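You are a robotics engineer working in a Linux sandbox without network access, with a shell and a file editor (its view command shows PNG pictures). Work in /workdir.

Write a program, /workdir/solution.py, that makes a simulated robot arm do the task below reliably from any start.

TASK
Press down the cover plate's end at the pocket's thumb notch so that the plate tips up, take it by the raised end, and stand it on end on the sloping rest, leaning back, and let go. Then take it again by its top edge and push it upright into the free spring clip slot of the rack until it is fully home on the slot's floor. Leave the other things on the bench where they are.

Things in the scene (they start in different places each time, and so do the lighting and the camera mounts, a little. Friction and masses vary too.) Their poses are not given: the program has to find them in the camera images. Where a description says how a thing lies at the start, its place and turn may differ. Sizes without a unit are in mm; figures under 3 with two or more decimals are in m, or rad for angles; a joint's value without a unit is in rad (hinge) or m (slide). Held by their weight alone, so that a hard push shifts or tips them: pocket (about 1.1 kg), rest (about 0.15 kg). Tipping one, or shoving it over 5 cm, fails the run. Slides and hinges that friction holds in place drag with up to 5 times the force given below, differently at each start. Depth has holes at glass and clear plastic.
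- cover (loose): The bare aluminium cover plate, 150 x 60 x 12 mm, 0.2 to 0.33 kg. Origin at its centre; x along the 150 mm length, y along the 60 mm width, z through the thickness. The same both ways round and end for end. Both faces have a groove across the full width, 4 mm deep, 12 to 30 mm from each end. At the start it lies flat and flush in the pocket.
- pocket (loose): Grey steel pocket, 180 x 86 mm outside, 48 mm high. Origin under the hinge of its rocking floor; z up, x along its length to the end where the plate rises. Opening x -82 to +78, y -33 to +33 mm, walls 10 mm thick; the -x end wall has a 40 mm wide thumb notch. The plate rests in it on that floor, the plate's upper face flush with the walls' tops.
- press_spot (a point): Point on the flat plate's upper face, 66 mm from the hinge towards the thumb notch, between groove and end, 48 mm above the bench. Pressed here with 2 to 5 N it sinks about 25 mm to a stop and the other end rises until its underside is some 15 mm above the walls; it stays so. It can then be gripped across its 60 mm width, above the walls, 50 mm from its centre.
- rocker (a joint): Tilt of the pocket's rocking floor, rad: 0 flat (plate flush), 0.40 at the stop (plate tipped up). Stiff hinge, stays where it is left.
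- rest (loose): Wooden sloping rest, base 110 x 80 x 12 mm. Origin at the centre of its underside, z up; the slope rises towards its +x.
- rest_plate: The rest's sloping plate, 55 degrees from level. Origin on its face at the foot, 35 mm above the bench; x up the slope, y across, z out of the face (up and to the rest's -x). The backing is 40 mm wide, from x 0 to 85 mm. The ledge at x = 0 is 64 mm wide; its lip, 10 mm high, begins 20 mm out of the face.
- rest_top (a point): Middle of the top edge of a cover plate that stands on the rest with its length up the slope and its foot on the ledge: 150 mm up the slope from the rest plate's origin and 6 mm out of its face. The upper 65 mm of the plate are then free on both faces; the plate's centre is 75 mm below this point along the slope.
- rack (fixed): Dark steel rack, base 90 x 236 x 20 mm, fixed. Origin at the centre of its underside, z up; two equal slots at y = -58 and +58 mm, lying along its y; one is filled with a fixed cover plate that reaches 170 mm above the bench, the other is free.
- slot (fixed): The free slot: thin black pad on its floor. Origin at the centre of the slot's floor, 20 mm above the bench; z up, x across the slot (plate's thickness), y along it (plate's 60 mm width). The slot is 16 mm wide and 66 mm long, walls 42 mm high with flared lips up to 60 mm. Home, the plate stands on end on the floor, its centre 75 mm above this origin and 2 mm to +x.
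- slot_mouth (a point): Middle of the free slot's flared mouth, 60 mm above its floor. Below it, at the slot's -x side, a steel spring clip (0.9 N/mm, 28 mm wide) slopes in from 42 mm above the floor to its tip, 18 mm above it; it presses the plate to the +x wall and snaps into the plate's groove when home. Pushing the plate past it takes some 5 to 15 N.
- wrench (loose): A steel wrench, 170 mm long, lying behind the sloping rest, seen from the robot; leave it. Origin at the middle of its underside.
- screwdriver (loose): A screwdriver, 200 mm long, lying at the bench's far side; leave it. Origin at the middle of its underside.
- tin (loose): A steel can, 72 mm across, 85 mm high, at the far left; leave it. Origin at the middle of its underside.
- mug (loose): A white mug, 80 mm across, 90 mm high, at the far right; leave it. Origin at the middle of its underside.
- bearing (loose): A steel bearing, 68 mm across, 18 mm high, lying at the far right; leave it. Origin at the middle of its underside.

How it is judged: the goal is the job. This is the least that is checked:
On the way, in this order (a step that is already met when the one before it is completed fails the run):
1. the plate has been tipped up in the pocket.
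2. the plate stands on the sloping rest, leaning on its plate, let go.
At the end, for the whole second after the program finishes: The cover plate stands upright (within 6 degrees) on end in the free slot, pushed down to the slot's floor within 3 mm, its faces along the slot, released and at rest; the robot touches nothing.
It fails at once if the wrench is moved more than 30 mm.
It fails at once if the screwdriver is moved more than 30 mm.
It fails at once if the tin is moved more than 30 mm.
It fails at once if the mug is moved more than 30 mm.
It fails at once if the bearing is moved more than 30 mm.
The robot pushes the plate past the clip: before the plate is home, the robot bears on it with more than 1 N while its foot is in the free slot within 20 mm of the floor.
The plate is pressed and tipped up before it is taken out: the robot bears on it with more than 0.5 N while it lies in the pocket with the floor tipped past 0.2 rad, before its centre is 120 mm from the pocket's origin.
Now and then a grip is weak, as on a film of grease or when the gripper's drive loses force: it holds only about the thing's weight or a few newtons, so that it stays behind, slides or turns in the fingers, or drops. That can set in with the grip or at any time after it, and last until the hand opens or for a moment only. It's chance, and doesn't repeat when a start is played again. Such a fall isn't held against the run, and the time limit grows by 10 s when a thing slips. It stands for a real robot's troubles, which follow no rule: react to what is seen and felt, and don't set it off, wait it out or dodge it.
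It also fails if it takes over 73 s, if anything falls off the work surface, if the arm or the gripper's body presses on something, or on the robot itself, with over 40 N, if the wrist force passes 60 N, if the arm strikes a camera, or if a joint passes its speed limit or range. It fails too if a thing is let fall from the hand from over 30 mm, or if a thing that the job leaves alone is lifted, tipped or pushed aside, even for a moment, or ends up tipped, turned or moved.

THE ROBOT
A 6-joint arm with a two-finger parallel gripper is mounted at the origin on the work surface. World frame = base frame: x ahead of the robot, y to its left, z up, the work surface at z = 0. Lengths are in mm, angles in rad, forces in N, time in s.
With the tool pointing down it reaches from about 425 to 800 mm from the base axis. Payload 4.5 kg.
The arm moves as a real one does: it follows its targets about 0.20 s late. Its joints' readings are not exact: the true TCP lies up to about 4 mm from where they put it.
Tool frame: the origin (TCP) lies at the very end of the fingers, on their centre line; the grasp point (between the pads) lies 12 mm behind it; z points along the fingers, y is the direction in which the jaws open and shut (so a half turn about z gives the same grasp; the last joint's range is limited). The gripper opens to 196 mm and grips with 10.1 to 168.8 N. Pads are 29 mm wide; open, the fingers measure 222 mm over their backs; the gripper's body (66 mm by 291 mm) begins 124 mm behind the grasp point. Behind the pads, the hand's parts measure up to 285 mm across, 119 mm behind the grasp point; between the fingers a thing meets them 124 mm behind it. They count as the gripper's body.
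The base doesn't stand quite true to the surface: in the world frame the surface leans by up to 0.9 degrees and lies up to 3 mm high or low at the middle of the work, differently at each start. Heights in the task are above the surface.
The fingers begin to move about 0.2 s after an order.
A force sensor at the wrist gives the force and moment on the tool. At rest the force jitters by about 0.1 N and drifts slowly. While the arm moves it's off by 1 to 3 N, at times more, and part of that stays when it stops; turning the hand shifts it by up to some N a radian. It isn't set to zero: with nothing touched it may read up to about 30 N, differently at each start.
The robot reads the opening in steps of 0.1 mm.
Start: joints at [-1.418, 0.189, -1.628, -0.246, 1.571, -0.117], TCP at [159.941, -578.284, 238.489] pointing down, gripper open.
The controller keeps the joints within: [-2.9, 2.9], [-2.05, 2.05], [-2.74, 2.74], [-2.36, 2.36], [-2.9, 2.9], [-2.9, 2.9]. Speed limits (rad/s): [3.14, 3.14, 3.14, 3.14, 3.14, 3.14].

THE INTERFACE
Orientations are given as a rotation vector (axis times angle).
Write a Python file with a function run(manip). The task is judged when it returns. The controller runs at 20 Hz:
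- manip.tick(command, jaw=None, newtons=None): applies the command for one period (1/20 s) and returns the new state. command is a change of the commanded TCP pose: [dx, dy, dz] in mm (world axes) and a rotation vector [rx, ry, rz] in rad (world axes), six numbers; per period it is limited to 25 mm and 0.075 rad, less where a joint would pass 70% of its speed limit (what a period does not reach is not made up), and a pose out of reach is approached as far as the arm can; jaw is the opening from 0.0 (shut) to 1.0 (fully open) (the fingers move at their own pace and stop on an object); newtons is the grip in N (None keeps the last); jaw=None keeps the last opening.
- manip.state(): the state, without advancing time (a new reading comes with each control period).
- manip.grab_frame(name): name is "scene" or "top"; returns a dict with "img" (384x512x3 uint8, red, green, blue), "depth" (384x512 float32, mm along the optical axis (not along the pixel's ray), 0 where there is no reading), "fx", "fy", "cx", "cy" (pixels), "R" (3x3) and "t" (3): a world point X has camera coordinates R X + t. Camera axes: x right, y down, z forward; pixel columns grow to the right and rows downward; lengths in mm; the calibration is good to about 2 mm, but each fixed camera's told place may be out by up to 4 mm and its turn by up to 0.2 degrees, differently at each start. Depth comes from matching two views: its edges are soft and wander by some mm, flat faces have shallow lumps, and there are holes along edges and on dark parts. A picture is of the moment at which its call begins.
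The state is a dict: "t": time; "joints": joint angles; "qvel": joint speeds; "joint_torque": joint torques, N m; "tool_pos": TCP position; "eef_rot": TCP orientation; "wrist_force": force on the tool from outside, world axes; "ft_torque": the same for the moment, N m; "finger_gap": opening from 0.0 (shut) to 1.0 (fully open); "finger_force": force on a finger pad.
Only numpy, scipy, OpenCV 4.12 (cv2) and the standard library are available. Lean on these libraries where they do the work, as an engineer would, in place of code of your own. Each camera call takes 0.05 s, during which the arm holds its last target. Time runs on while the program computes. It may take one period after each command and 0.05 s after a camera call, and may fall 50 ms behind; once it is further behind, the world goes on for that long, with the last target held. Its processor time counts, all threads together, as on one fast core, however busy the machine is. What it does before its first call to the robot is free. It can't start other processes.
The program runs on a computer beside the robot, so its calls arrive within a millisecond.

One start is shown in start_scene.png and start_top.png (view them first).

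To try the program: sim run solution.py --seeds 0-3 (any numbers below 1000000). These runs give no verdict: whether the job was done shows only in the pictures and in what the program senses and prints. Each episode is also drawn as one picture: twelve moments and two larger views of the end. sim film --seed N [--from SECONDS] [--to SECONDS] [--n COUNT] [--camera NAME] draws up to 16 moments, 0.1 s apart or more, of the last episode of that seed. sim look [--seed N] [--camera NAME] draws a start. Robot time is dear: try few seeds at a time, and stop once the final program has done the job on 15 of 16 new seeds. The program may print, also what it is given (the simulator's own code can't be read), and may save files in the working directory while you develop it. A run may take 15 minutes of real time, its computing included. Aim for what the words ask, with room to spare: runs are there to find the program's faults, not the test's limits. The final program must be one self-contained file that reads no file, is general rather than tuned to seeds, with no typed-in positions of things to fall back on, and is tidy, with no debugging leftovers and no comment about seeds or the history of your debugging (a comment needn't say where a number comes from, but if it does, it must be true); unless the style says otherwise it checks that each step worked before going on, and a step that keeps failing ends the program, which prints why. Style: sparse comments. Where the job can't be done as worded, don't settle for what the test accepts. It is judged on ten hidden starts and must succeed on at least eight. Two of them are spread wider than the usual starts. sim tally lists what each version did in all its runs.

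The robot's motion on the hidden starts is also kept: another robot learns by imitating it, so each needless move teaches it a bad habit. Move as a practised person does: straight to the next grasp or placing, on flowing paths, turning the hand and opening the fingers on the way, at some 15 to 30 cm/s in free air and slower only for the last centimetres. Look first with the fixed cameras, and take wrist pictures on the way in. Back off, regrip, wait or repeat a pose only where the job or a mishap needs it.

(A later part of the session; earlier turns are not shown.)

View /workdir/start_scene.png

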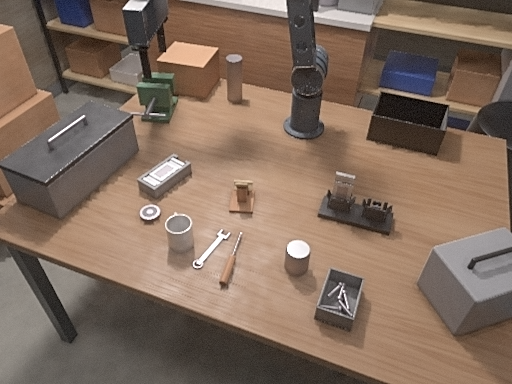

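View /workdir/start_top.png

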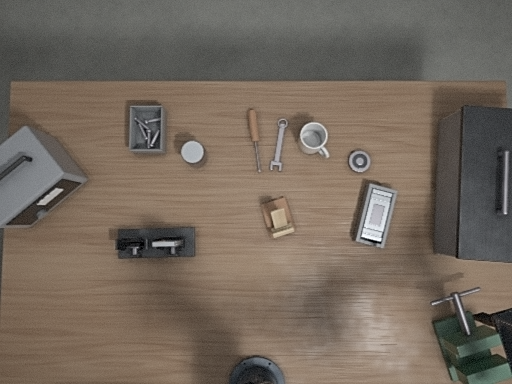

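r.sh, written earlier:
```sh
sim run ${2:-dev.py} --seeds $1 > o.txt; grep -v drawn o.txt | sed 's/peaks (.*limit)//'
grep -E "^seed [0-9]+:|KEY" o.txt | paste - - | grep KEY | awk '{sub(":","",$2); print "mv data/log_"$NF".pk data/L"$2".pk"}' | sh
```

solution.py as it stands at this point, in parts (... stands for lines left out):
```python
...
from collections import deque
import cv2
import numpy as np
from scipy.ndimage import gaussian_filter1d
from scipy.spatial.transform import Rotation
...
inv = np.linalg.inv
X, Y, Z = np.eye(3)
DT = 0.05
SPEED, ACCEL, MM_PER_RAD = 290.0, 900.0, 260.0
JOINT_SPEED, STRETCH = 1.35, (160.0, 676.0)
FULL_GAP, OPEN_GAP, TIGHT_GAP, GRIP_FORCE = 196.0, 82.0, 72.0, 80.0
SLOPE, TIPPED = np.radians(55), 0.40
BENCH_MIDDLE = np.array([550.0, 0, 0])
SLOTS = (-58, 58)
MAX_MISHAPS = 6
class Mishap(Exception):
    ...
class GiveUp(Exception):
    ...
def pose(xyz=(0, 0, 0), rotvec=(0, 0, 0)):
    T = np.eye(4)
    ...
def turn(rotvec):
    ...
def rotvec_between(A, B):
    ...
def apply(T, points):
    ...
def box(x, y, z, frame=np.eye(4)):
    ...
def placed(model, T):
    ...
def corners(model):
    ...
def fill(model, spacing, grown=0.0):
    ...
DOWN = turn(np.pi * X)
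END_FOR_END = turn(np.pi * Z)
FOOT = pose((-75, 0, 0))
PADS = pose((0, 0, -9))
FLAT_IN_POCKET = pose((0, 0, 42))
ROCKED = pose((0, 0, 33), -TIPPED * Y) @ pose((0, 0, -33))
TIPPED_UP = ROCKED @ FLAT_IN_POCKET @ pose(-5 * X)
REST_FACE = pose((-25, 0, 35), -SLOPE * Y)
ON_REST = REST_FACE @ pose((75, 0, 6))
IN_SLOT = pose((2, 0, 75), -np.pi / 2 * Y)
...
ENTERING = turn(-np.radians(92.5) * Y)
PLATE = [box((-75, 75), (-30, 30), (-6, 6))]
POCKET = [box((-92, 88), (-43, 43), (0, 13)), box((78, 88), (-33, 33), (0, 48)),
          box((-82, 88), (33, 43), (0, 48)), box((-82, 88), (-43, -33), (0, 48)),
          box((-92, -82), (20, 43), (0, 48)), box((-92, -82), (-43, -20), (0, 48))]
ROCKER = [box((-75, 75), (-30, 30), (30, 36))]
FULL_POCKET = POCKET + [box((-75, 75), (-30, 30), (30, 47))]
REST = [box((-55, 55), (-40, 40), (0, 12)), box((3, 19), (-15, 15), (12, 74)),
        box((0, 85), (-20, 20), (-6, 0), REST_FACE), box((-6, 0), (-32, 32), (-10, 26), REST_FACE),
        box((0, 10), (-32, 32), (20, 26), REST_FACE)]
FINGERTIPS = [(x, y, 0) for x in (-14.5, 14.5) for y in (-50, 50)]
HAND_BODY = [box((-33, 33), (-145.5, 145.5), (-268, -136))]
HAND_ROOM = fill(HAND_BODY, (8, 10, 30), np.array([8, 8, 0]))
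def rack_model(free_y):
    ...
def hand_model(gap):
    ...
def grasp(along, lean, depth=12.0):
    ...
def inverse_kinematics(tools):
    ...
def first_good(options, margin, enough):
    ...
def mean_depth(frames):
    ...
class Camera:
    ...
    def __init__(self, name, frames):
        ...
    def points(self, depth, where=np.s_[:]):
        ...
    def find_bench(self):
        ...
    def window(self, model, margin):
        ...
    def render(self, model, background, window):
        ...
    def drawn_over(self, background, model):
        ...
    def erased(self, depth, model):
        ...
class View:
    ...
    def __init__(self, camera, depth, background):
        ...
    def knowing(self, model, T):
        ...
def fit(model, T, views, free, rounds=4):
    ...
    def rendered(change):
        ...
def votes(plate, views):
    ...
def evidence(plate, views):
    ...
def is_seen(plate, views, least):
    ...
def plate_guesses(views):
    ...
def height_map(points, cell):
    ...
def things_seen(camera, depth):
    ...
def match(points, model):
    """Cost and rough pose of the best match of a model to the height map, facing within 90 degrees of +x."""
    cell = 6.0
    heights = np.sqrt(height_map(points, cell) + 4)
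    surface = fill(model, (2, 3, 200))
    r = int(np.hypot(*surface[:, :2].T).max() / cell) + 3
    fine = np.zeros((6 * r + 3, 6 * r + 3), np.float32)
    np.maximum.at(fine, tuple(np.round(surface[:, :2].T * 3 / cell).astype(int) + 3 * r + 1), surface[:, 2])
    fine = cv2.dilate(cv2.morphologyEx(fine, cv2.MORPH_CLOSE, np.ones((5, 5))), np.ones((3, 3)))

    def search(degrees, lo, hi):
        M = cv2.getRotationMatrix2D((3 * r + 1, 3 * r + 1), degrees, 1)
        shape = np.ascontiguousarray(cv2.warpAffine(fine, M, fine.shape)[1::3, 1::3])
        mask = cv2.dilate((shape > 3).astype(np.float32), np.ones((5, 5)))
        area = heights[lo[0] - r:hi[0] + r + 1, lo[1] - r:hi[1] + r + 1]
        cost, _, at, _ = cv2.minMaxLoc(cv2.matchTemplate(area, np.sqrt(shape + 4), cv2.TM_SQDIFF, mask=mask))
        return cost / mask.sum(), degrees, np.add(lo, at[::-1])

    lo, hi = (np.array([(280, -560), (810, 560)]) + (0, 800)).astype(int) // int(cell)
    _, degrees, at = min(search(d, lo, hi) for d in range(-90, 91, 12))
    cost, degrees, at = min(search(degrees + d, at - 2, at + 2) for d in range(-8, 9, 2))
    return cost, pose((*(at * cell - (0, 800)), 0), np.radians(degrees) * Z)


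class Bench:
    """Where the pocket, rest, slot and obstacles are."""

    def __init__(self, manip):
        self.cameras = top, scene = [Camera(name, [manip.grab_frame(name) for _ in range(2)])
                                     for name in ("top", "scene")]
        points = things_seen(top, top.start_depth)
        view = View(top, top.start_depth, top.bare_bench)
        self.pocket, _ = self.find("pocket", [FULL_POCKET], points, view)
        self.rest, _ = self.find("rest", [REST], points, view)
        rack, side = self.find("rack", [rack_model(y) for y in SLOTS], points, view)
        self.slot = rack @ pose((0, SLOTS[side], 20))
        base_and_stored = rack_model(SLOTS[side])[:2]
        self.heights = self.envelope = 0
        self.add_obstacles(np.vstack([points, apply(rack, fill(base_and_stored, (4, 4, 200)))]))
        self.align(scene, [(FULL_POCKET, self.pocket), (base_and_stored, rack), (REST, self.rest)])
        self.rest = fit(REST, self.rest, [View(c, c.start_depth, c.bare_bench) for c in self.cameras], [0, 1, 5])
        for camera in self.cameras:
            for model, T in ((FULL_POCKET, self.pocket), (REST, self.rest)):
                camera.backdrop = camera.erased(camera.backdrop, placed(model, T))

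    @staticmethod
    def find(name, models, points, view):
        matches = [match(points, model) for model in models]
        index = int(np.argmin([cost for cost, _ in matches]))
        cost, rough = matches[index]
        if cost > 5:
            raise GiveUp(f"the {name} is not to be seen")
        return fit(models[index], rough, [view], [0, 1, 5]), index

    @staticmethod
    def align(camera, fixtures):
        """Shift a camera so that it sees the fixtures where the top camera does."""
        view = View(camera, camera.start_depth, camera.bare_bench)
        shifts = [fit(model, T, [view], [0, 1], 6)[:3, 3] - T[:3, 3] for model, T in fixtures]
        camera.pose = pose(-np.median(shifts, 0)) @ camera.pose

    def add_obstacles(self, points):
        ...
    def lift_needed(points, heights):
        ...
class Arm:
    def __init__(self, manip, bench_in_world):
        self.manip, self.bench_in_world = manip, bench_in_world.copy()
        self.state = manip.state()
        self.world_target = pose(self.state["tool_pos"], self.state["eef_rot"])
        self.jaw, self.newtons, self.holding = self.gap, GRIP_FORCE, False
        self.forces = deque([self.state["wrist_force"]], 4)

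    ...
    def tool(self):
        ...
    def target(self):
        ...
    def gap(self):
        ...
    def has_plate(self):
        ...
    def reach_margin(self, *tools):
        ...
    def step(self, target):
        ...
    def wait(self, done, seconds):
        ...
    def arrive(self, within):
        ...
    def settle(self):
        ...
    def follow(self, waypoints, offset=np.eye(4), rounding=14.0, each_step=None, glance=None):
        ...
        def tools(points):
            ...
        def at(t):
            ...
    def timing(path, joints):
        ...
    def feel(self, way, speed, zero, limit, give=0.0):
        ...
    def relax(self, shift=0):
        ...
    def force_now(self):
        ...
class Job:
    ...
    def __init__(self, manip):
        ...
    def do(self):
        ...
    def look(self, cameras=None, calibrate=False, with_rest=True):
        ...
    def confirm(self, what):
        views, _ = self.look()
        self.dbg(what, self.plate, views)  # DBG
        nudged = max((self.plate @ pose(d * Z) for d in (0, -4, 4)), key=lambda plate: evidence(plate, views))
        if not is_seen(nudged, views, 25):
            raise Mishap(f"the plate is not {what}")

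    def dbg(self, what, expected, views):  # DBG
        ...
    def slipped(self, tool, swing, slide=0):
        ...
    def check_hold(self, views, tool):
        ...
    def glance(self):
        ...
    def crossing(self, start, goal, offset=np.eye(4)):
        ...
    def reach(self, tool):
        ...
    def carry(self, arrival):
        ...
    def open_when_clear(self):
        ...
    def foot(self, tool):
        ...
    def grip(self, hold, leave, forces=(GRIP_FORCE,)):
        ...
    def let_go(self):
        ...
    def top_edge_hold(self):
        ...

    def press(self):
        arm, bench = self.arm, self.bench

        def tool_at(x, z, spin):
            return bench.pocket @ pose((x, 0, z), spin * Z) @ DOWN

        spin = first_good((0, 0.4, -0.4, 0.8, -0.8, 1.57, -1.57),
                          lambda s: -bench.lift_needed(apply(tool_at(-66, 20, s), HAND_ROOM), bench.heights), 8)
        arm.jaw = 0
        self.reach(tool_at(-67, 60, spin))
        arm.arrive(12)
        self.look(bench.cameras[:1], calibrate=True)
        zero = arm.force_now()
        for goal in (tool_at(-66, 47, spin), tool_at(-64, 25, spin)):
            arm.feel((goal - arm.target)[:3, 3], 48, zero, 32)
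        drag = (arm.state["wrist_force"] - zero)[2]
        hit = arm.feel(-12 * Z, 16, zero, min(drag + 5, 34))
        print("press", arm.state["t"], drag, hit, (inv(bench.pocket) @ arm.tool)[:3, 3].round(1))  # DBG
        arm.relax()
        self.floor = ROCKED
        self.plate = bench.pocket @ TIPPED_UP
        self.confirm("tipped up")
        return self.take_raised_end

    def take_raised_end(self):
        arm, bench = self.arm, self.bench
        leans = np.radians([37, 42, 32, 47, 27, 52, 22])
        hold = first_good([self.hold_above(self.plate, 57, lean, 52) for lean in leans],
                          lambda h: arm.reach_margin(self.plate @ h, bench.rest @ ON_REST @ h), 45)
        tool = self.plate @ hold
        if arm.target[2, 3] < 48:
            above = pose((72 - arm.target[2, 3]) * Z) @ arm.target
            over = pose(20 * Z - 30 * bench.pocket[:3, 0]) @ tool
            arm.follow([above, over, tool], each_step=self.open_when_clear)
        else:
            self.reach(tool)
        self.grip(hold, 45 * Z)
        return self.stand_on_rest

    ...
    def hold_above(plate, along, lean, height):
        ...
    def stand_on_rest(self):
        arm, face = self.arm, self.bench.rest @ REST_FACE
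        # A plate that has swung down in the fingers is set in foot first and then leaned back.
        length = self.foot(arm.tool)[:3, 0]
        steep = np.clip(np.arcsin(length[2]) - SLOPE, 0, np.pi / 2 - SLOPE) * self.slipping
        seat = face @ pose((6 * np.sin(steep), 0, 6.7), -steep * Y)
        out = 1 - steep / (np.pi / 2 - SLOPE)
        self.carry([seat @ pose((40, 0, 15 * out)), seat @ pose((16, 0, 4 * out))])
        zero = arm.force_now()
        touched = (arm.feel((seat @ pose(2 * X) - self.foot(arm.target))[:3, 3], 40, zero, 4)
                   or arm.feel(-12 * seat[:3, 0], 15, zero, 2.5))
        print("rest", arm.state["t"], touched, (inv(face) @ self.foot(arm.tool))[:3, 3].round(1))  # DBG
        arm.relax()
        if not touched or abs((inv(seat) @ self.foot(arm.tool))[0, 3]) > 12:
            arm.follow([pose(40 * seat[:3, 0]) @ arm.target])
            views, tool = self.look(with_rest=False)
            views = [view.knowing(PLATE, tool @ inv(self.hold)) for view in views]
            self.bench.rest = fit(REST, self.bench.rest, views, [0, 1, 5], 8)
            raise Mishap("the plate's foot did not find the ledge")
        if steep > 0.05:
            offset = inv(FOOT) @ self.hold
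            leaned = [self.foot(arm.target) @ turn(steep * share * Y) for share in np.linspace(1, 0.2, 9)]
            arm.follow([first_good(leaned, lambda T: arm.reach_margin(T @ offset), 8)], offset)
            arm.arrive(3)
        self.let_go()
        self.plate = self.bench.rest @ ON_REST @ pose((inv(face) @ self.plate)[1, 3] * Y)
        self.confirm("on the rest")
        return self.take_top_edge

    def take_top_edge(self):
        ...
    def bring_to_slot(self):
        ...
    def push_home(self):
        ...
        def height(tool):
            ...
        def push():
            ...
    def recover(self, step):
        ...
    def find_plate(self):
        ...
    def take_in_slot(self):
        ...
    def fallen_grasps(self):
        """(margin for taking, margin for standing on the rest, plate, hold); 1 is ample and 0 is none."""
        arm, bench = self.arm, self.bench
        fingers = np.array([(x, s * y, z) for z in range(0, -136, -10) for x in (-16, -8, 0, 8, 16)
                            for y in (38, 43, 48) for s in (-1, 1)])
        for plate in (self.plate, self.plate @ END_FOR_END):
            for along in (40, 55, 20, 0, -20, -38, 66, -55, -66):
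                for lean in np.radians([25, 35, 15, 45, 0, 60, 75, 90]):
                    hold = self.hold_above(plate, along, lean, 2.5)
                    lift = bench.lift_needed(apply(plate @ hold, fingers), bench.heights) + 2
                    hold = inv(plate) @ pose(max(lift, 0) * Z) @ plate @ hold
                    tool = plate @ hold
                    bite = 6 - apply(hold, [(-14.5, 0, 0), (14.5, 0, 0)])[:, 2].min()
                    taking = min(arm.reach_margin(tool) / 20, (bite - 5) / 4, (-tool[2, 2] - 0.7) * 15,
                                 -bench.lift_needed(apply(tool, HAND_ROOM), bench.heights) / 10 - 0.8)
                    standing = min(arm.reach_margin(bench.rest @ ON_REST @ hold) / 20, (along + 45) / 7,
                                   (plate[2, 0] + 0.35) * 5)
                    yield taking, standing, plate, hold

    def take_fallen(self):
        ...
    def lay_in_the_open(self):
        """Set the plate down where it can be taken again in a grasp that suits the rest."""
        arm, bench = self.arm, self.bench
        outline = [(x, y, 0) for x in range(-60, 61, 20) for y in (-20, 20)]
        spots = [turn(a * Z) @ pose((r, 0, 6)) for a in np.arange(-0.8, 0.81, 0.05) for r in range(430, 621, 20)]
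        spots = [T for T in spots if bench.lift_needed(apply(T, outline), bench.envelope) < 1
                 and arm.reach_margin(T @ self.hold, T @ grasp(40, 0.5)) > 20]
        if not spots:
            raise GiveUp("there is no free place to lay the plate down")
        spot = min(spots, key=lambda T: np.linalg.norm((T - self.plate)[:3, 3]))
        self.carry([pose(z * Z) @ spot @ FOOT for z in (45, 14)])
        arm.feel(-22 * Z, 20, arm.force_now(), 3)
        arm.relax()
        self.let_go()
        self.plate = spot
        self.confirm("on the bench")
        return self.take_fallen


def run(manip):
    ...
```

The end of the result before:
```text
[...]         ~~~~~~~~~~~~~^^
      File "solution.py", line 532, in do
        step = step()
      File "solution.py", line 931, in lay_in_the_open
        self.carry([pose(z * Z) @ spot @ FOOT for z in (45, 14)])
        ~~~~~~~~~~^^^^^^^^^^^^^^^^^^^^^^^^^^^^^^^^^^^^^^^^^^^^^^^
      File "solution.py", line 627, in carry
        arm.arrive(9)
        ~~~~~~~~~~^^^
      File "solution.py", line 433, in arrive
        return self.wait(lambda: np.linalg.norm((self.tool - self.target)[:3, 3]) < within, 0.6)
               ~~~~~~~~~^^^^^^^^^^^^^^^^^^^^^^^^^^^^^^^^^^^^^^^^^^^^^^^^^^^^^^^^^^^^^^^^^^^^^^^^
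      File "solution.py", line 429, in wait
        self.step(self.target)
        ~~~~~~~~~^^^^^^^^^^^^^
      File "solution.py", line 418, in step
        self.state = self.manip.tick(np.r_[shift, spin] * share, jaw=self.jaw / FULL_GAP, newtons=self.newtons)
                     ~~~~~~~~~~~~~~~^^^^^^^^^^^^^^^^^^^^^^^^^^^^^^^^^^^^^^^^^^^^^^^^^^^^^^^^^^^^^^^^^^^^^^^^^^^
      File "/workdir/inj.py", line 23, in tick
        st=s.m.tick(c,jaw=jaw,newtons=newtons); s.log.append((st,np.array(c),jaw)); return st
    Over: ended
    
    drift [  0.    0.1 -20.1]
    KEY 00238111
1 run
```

```bash
cd /workdir; python3 - <<'E'
s=open('solution.py').read()
def rep(a,b,n=1):
    global s
    assert s.count(a)>=1,a
    s=s.replace(a,b)
rep('''    @staticmethod
    def lift_needed(''','''    def headroom(self, *tools):
        """How far the gripper's body stays above whatever is under it."""
        return min(-self.lift_needed(apply(tool, HAND_ROOM), self.heights) for tool in tools)

    @staticmethod
    def lift_needed(''')
rep('''        spin = first_good((0, 0.4, -0.4, 0.8, -0.8, 1.57, -1.57),
                          lambda s: -bench.lift_needed(apply(tool_at(-66, 20, s), HAND_ROOM), bench.heights), 8)
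''','''        spin = first_good((0, 0.4, -0.4, 0.8, -0.8, 1.57, -1.57), lambda s: bench.headroom(tool_at(-66, 20, s)), 8)
''')
rep('''                          lambda h: arm.reach_margin(self.plate @ h, bench.rest @ ON_REST @ h), 45)
''','''                          lambda h: min(arm.reach_margin(self.plate @ h, bench.rest @ ON_REST @ h),
                                        8 * bench.headroom(self.plate @ h)), 45)
''')
rep("-bench.lift_needed(apply(tool, HAND_ROOM), bench.heights) / 10 - 0.8)","bench.headroom(tool) / 10 - 0.8)")
rep('''                    standing = min(arm.reach_margin(bench.rest @ ON_REST @ hold) / 20, (along + 45) / 7,
                                   (plate[2, 0] + 0.35) * 5)
''','''                    at_rest = bench.rest @ ON_REST @ hold
                    standing = min(arm.reach_margin(at_rest) / 20, (along + 45) / 7, (plate[2, 0] + 0.35) * 5,
                                   bench.headroom(at_rest) / 10 - 0.8)
''')
rep('''        spots = [T for T in spots if bench.lift_needed(apply(T, outline), bench.envelope) < 1
                 and arm.reach_margin(T @ self.hold, T @ grasp(40, 0.5)) > 20]
        if not spots:
            raise GiveUp("there is no free place to lay the plate down")
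        spot = min(spots, key=lambda T: np.linalg.norm((T - self.plate)[:3, 3]))
''','''        for spot in sorted(spots, key=lambda T: np.linalg.norm((T - self.plate)[:3, 3])):
            tools = spot @ self.hold, spot @ grasp(40, 0.6)
            if (bench.lift_needed(apply(spot, outline), bench.envelope) < 1
                    and bench.headroom(*tools) > 20 and arm.reach_margin(*tools) > 20):
                break
        else:
            raise GiveUp("there is no free place to lay the plate down")
''')
rep("arm.feel(-22 * Z, 20, arm.force_now(), 3)","arm.feel(-22 * Z, 12, arm.force_now(), 2.5)")
open('solution.py','w').write(s)
E
sh r.sh 16 inj.py| grep -v "^    hold"
```

```text
seed 16: ran (41.94 s, 0.44 s of it while the program computed)
  : {'wrist_N': 24.88, 'joint_speed': 0.46}
  printed:
    calib 3.0 [-4.7 -1.4  0.8]
    press 4.5 9.828517205905122 True [-63.6  -1.9  20.4]
    tipped up 4.6 639 62
    calib 9.05 [ 0.2 -1.  -1.2]
    swing 1.6097235687611477
    rest 9.85 True [ 0.1 -0.1  6.6]
    on the rest 10.25 151 2
    INJECT 13.75
    14.1 s: the plate slipped out of the fingers.
    found 16.05 694 66
    [[ -0.9  -0.4  -0.  420.1]
     [  0.4  -0.9  -0.  257.2]
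     [ -0.   -0.    1.    4.9]
     [  0.    0.    0.    1. ]]
    fallen 0 1.1249999999999987 [36.9  0.   0.3] [-0.3 -0.  -1. ]
    calib 18.0417 [ 1.1 -0.1 -0.3]
    calib 23.0917 [-1.2 -0.8  0.6]
    swing -2.088593003893275
    on the bench 25.04 138 10
    fallen 9 1.0915181518472363 [34.9  0.   2.8] [-0.4 -0.  -0.9]
    calib 26.1417 [-0.7 -0.9  0.5]
    calib 31.0417 [ 1.1  0.9 -0.3]
    swing 0.3798333548780315
    rest 31.7417 True [ 2.  -0.1  6.8]
    on the rest 32.14 457 27
    calib 37.7417 [ 0.4  1.5 -0.8]
    swing -1.1072901198482317
    slot 39.6917 True [3.3 1.3 0.8]
    in the slot 40.59 472 17
    The plate is home.
    drift [-1.5  0.5 17.3]
    KEY 00238111
1 run
```

```bash
cd /workdir; cp solution.py sol_dbg.py; sed -i 's#/workdir/solution.py#/workdir/sol_dbg.py#' dev.py; python3 - <<'E'
import re
s=open('solution.py').read()
s=''.join(l for l in s.splitlines(True) if '# DBG' not in l)
s=s.replace("        hit = arm.feel(-12","        arm.feel(-12")
s=s.replace('''            raise Mishap(f"the plate is not {what}")


''','''            raise Mishap(f"the plate is not {what}")

''')
s=re.sub(r"    # -- \w+\n\n","",s)
s=re.sub(r"# -{20,} [\w ]+\n\n","",s)
s=s.replace("self.bench_in_world = manip, bench_in_world.copy()","self.bench_in_world = manip, bench_in_world")
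open('solution.py','w').write(s)
E
python3 -m pyflakes solution.py 2>/dev/null; awk 'length>120' solution.py; grep -n "print\|dbg" solution.py; sed -n 1,125p solution.py; sim run solution.py --seeds 1000-1007 | sed 's/peaks (.*limit)//'
```

```text
533:                print(f"{self.arm.state['t']:.1f} s: {mishap}.")
917:        print("The plate is home.")
919:        print(f"Stopped: {reason}.")
"""Tip the cover plate out of its pocket, stand it on the rest, and push it home in the rack.

Poses are 4x4 matrices in the bench frame (z = 0 on the surface), lengths in mm.
The plate's x axis points from its foot to the end that is held.
"""
from collections import deque

import cv2
import numpy as np
from scipy.ndimage import gaussian_filter1d
from scipy.spatial.transform import Rotation

cv2.setNumThreads(1)
inv = np.linalg.inv
X, Y, Z = np.eye(3)

DT = 0.05
SPEED, ACCEL, MM_PER_RAD = 290.0, 900.0, 260.0
JOINT_SPEED, STRETCH = 1.35, (160.0, 676.0)
FULL_GAP, OPEN_GAP, TIGHT_GAP, GRIP_FORCE = 196.0, 82.0, 72.0, 80.0
SLOPE, TIPPED = np.radians(55), 0.40
BENCH_MIDDLE = np.array([550.0, 0, 0])
SLOTS = (-58, 58)
MAX_MISHAPS = 6


class Mishap(Exception):
    """A step did not work; the plate has to be looked for again."""


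class GiveUp(Exception):
    """The job cannot go on."""


def pose(xyz=(0, 0, 0), rotvec=(0, 0, 0)):
    T = np.eye(4)
    T[:3, :3] = cv2.Rodrigues(np.array(rotvec, float))[0]
    T[:3, 3] = xyz
    return T


def turn(rotvec):
    return pose(rotvec=rotvec)


def rotvec_between(A, B):
    return Rotation.from_matrix(B[:3, :3] @ A[:3, :3].T).as_rotvec()


def apply(T, points):
    return np.asarray(points) @ T[:3, :3].T + T[:3, 3]


def box(x, y, z, frame=np.eye(4)):
    spans = np.array([x, y, z], float)
    return frame @ pose(spans.mean(1)), abs(spans[:, 1] - spans[:, 0]) / 2


def placed(model, T):
    return [(T @ frame, half) for frame, half in model]


def corners(model):
    signs = np.indices((2, 2, 2)).reshape(3, -1).T * 2 - 1
    return np.vstack([apply(frame, signs * half) for frame, half in model])


def fill(model, spacing, grown=0.0):
    """A grid of points through the boxes, their faces included."""
    points = []
    for frame, half in model:
        axes = [np.linspace(-h, h, int(2 * h / d) + 2) for h, d in zip(half + grown, spacing)]
        points.append(apply(frame, np.stack(np.meshgrid(*axes), -1).reshape(-1, 3)))
    return np.vstack(points)


DOWN = turn(np.pi * X)
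END_FOR_END = turn(np.pi * Z)
FOOT = pose((-75, 0, 0))
PADS = pose((0, 0, -9))
FLAT_IN_POCKET = pose((0, 0, 42))
ROCKED = pose((0, 0, 33), -TIPPED * Y) @ pose((0, 0, -33))
TIPPED_UP = ROCKED @ FLAT_IN_POCKET @ pose(-5 * X)
REST_FACE = pose((-25, 0, 35), -SLOPE * Y)
ON_REST = REST_FACE @ pose((75, 0, 6))
IN_SLOT = pose((2, 0, 75), -np.pi / 2 * Y)
# The foot's pose going in: leaning a little away from the +x wall, on whose top the groove would catch.
ENTERING = turn(-np.radians(92.5) * Y)

PLATE = [box((-75, 75), (-30, 30), (-6, 6))]
POCKET = [box((-92, 88), (-43, 43), (0, 13)), box((78, 88), (-33, 33), (0, 48)),
          box((-82, 88), (33, 43), (0, 48)), box((-82, 88), (-43, -33), (0, 48)),
          box((-92, -82), (20, 43), (0, 48)), box((-92, -82), (-43, -20), (0, 48))]
ROCKER = [box((-75, 75), (-30, 30), (30, 36))]
FULL_POCKET = POCKET + [box((-75, 75), (-30, 30), (30, 47))]
REST = [box((-55, 55), (-40, 40), (0, 12)), box((3, 19), (-15, 15), (12, 74)),
        box((0, 85), (-20, 20), (-6, 0), REST_FACE), box((-6, 0), (-32, 32), (-10, 26), REST_FACE),
        box((0, 10), (-32, 32), (20, 26), REST_FACE)]
FINGERTIPS = [(x, y, 0) for x in (-14.5, 14.5) for y in (-50, 50)]
HAND_BODY = [box((-33, 33), (-145.5, 145.5), (-268, -136))]
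HAND_ROOM = fill(HAND_BODY, (8, 10, 30), np.array([8, 8, 0]))


def rack_model(free_y):
    parts = [box((-45, 45), (-118, 118), (0, 20)), box((-4, 8), (-free_y - 30, -free_y + 30), (20, 170))]
    for y in SLOTS:
        parts += [box((8, 13), (y - 38, y + 38), (20, 62)), box((12, 22), (y - 31, y + 31), (69, 78)),
                  box((-41, -34), (y - 15, y + 15), (20, 56)), box((-41, -8), (y - 4, y + 4), (42, 53)),
                  box((-13, -2), (y - 14, y + 14), (40, 58))]
        for s in (-1, 1):
            parts += [box((-17, 13), (y + s * 30, y + s * 39), (20, 62)),
                      box((-14, 14), (y + s * 37, y + s * 47), (69, 78)),
                      box((-22, -12), (y + s * 20, y + s * 31), (69, 78))]
    return parts


def hand_model(gap):
    return HAND_BODY + [box((-14.5, 14.5), (s * gap / 2, s * (gap / 2 + 13)), (-136, 0)) for s in (-1, 1)]


def grasp(along, lean, depth=12.0):
    """Tool pose in the plate frame, jaws across the width. Lean 0 is square to the face, pi/2 in line."""
    return pose((along, 0, 0), lean * Y) @ DOWN @ pose((0, 0, depth))


seed 1000: ran (19.04 s, 0.19 s of it while the program computed)
  : {'wrist_N': 26.58, 'joint_speed': 0.43}
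  printed:
    The plate is home.
seed 1001: ran (19.57 s, 0.17 s of it while the program computed)
  : {'wrist_N': 19.57, 'joint_speed': 0.43}
  printed:
    7.9 s: the plate turned in the fingers.
    The plate is home.
seed 1002: ran (18.5 s, 0.15 s of it while the program computed)
  : {'wrist_N': 19.84, 'joint_speed': 0.45}
  printed:
    The plate is home.
seed 1003: ran (19.71 s, 0.21 s of it while the program computed)
  : {'wrist_N': 18.47, 'joint_speed': 0.43}
  printed:
    The plate is home.
seed 1004: ran (19.97 s, 0.17 s of it while the program computed)
  : {'wrist_N': 25.28, 'joint_speed': 0.45}
  printed:
    14.0 s: the plate turned in the fingers.
    The plate is home.
seed 1005: ran (20.24 s, 0.14 s of it while the program computed)
  : {'wrist_N': 22.59, 'joint_speed': 0.45}
  printed:
    The plate is home.
seed 1006: ran (23.42 s, 0.17 s of it while the program computed)
  : {'wrist_N': 22.59, 'joint_speed': 0.45}
  printed:
    12.4 s: the plate slipped out of the fingers.
    The plate is home.
seed 1007: ran (19.34 s, 0.14 s of it while the program computed)
  : {'wrist_N': 19.14, 'joint_speed': 0.44}
  printed:
    7.7 s: the plate turned in the fingers.
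    The plate is home.
seed 1000 drawn, picture: /workdir/pics/film_76_1000.png
seed 1001 drawn, picture: /workdir/pics/film_76_1001.png
seed 1002 drawn, picture: /workdir/pics/film_76_1002.png
seed 1003 drawn, picture: /workdir/pics/film_76_1003.png
seed 1004 drawn, picture: /workdir/pics/film_76_1004.png
seed 1005 drawn, picture: /workdir/pics/film_76_1005.png
seed 1006 drawn, picture: /workdir/pics/film_76_1006.png
seed 1007 drawn, picture: /workdir/pics/film_76_1007.png
8 run
```

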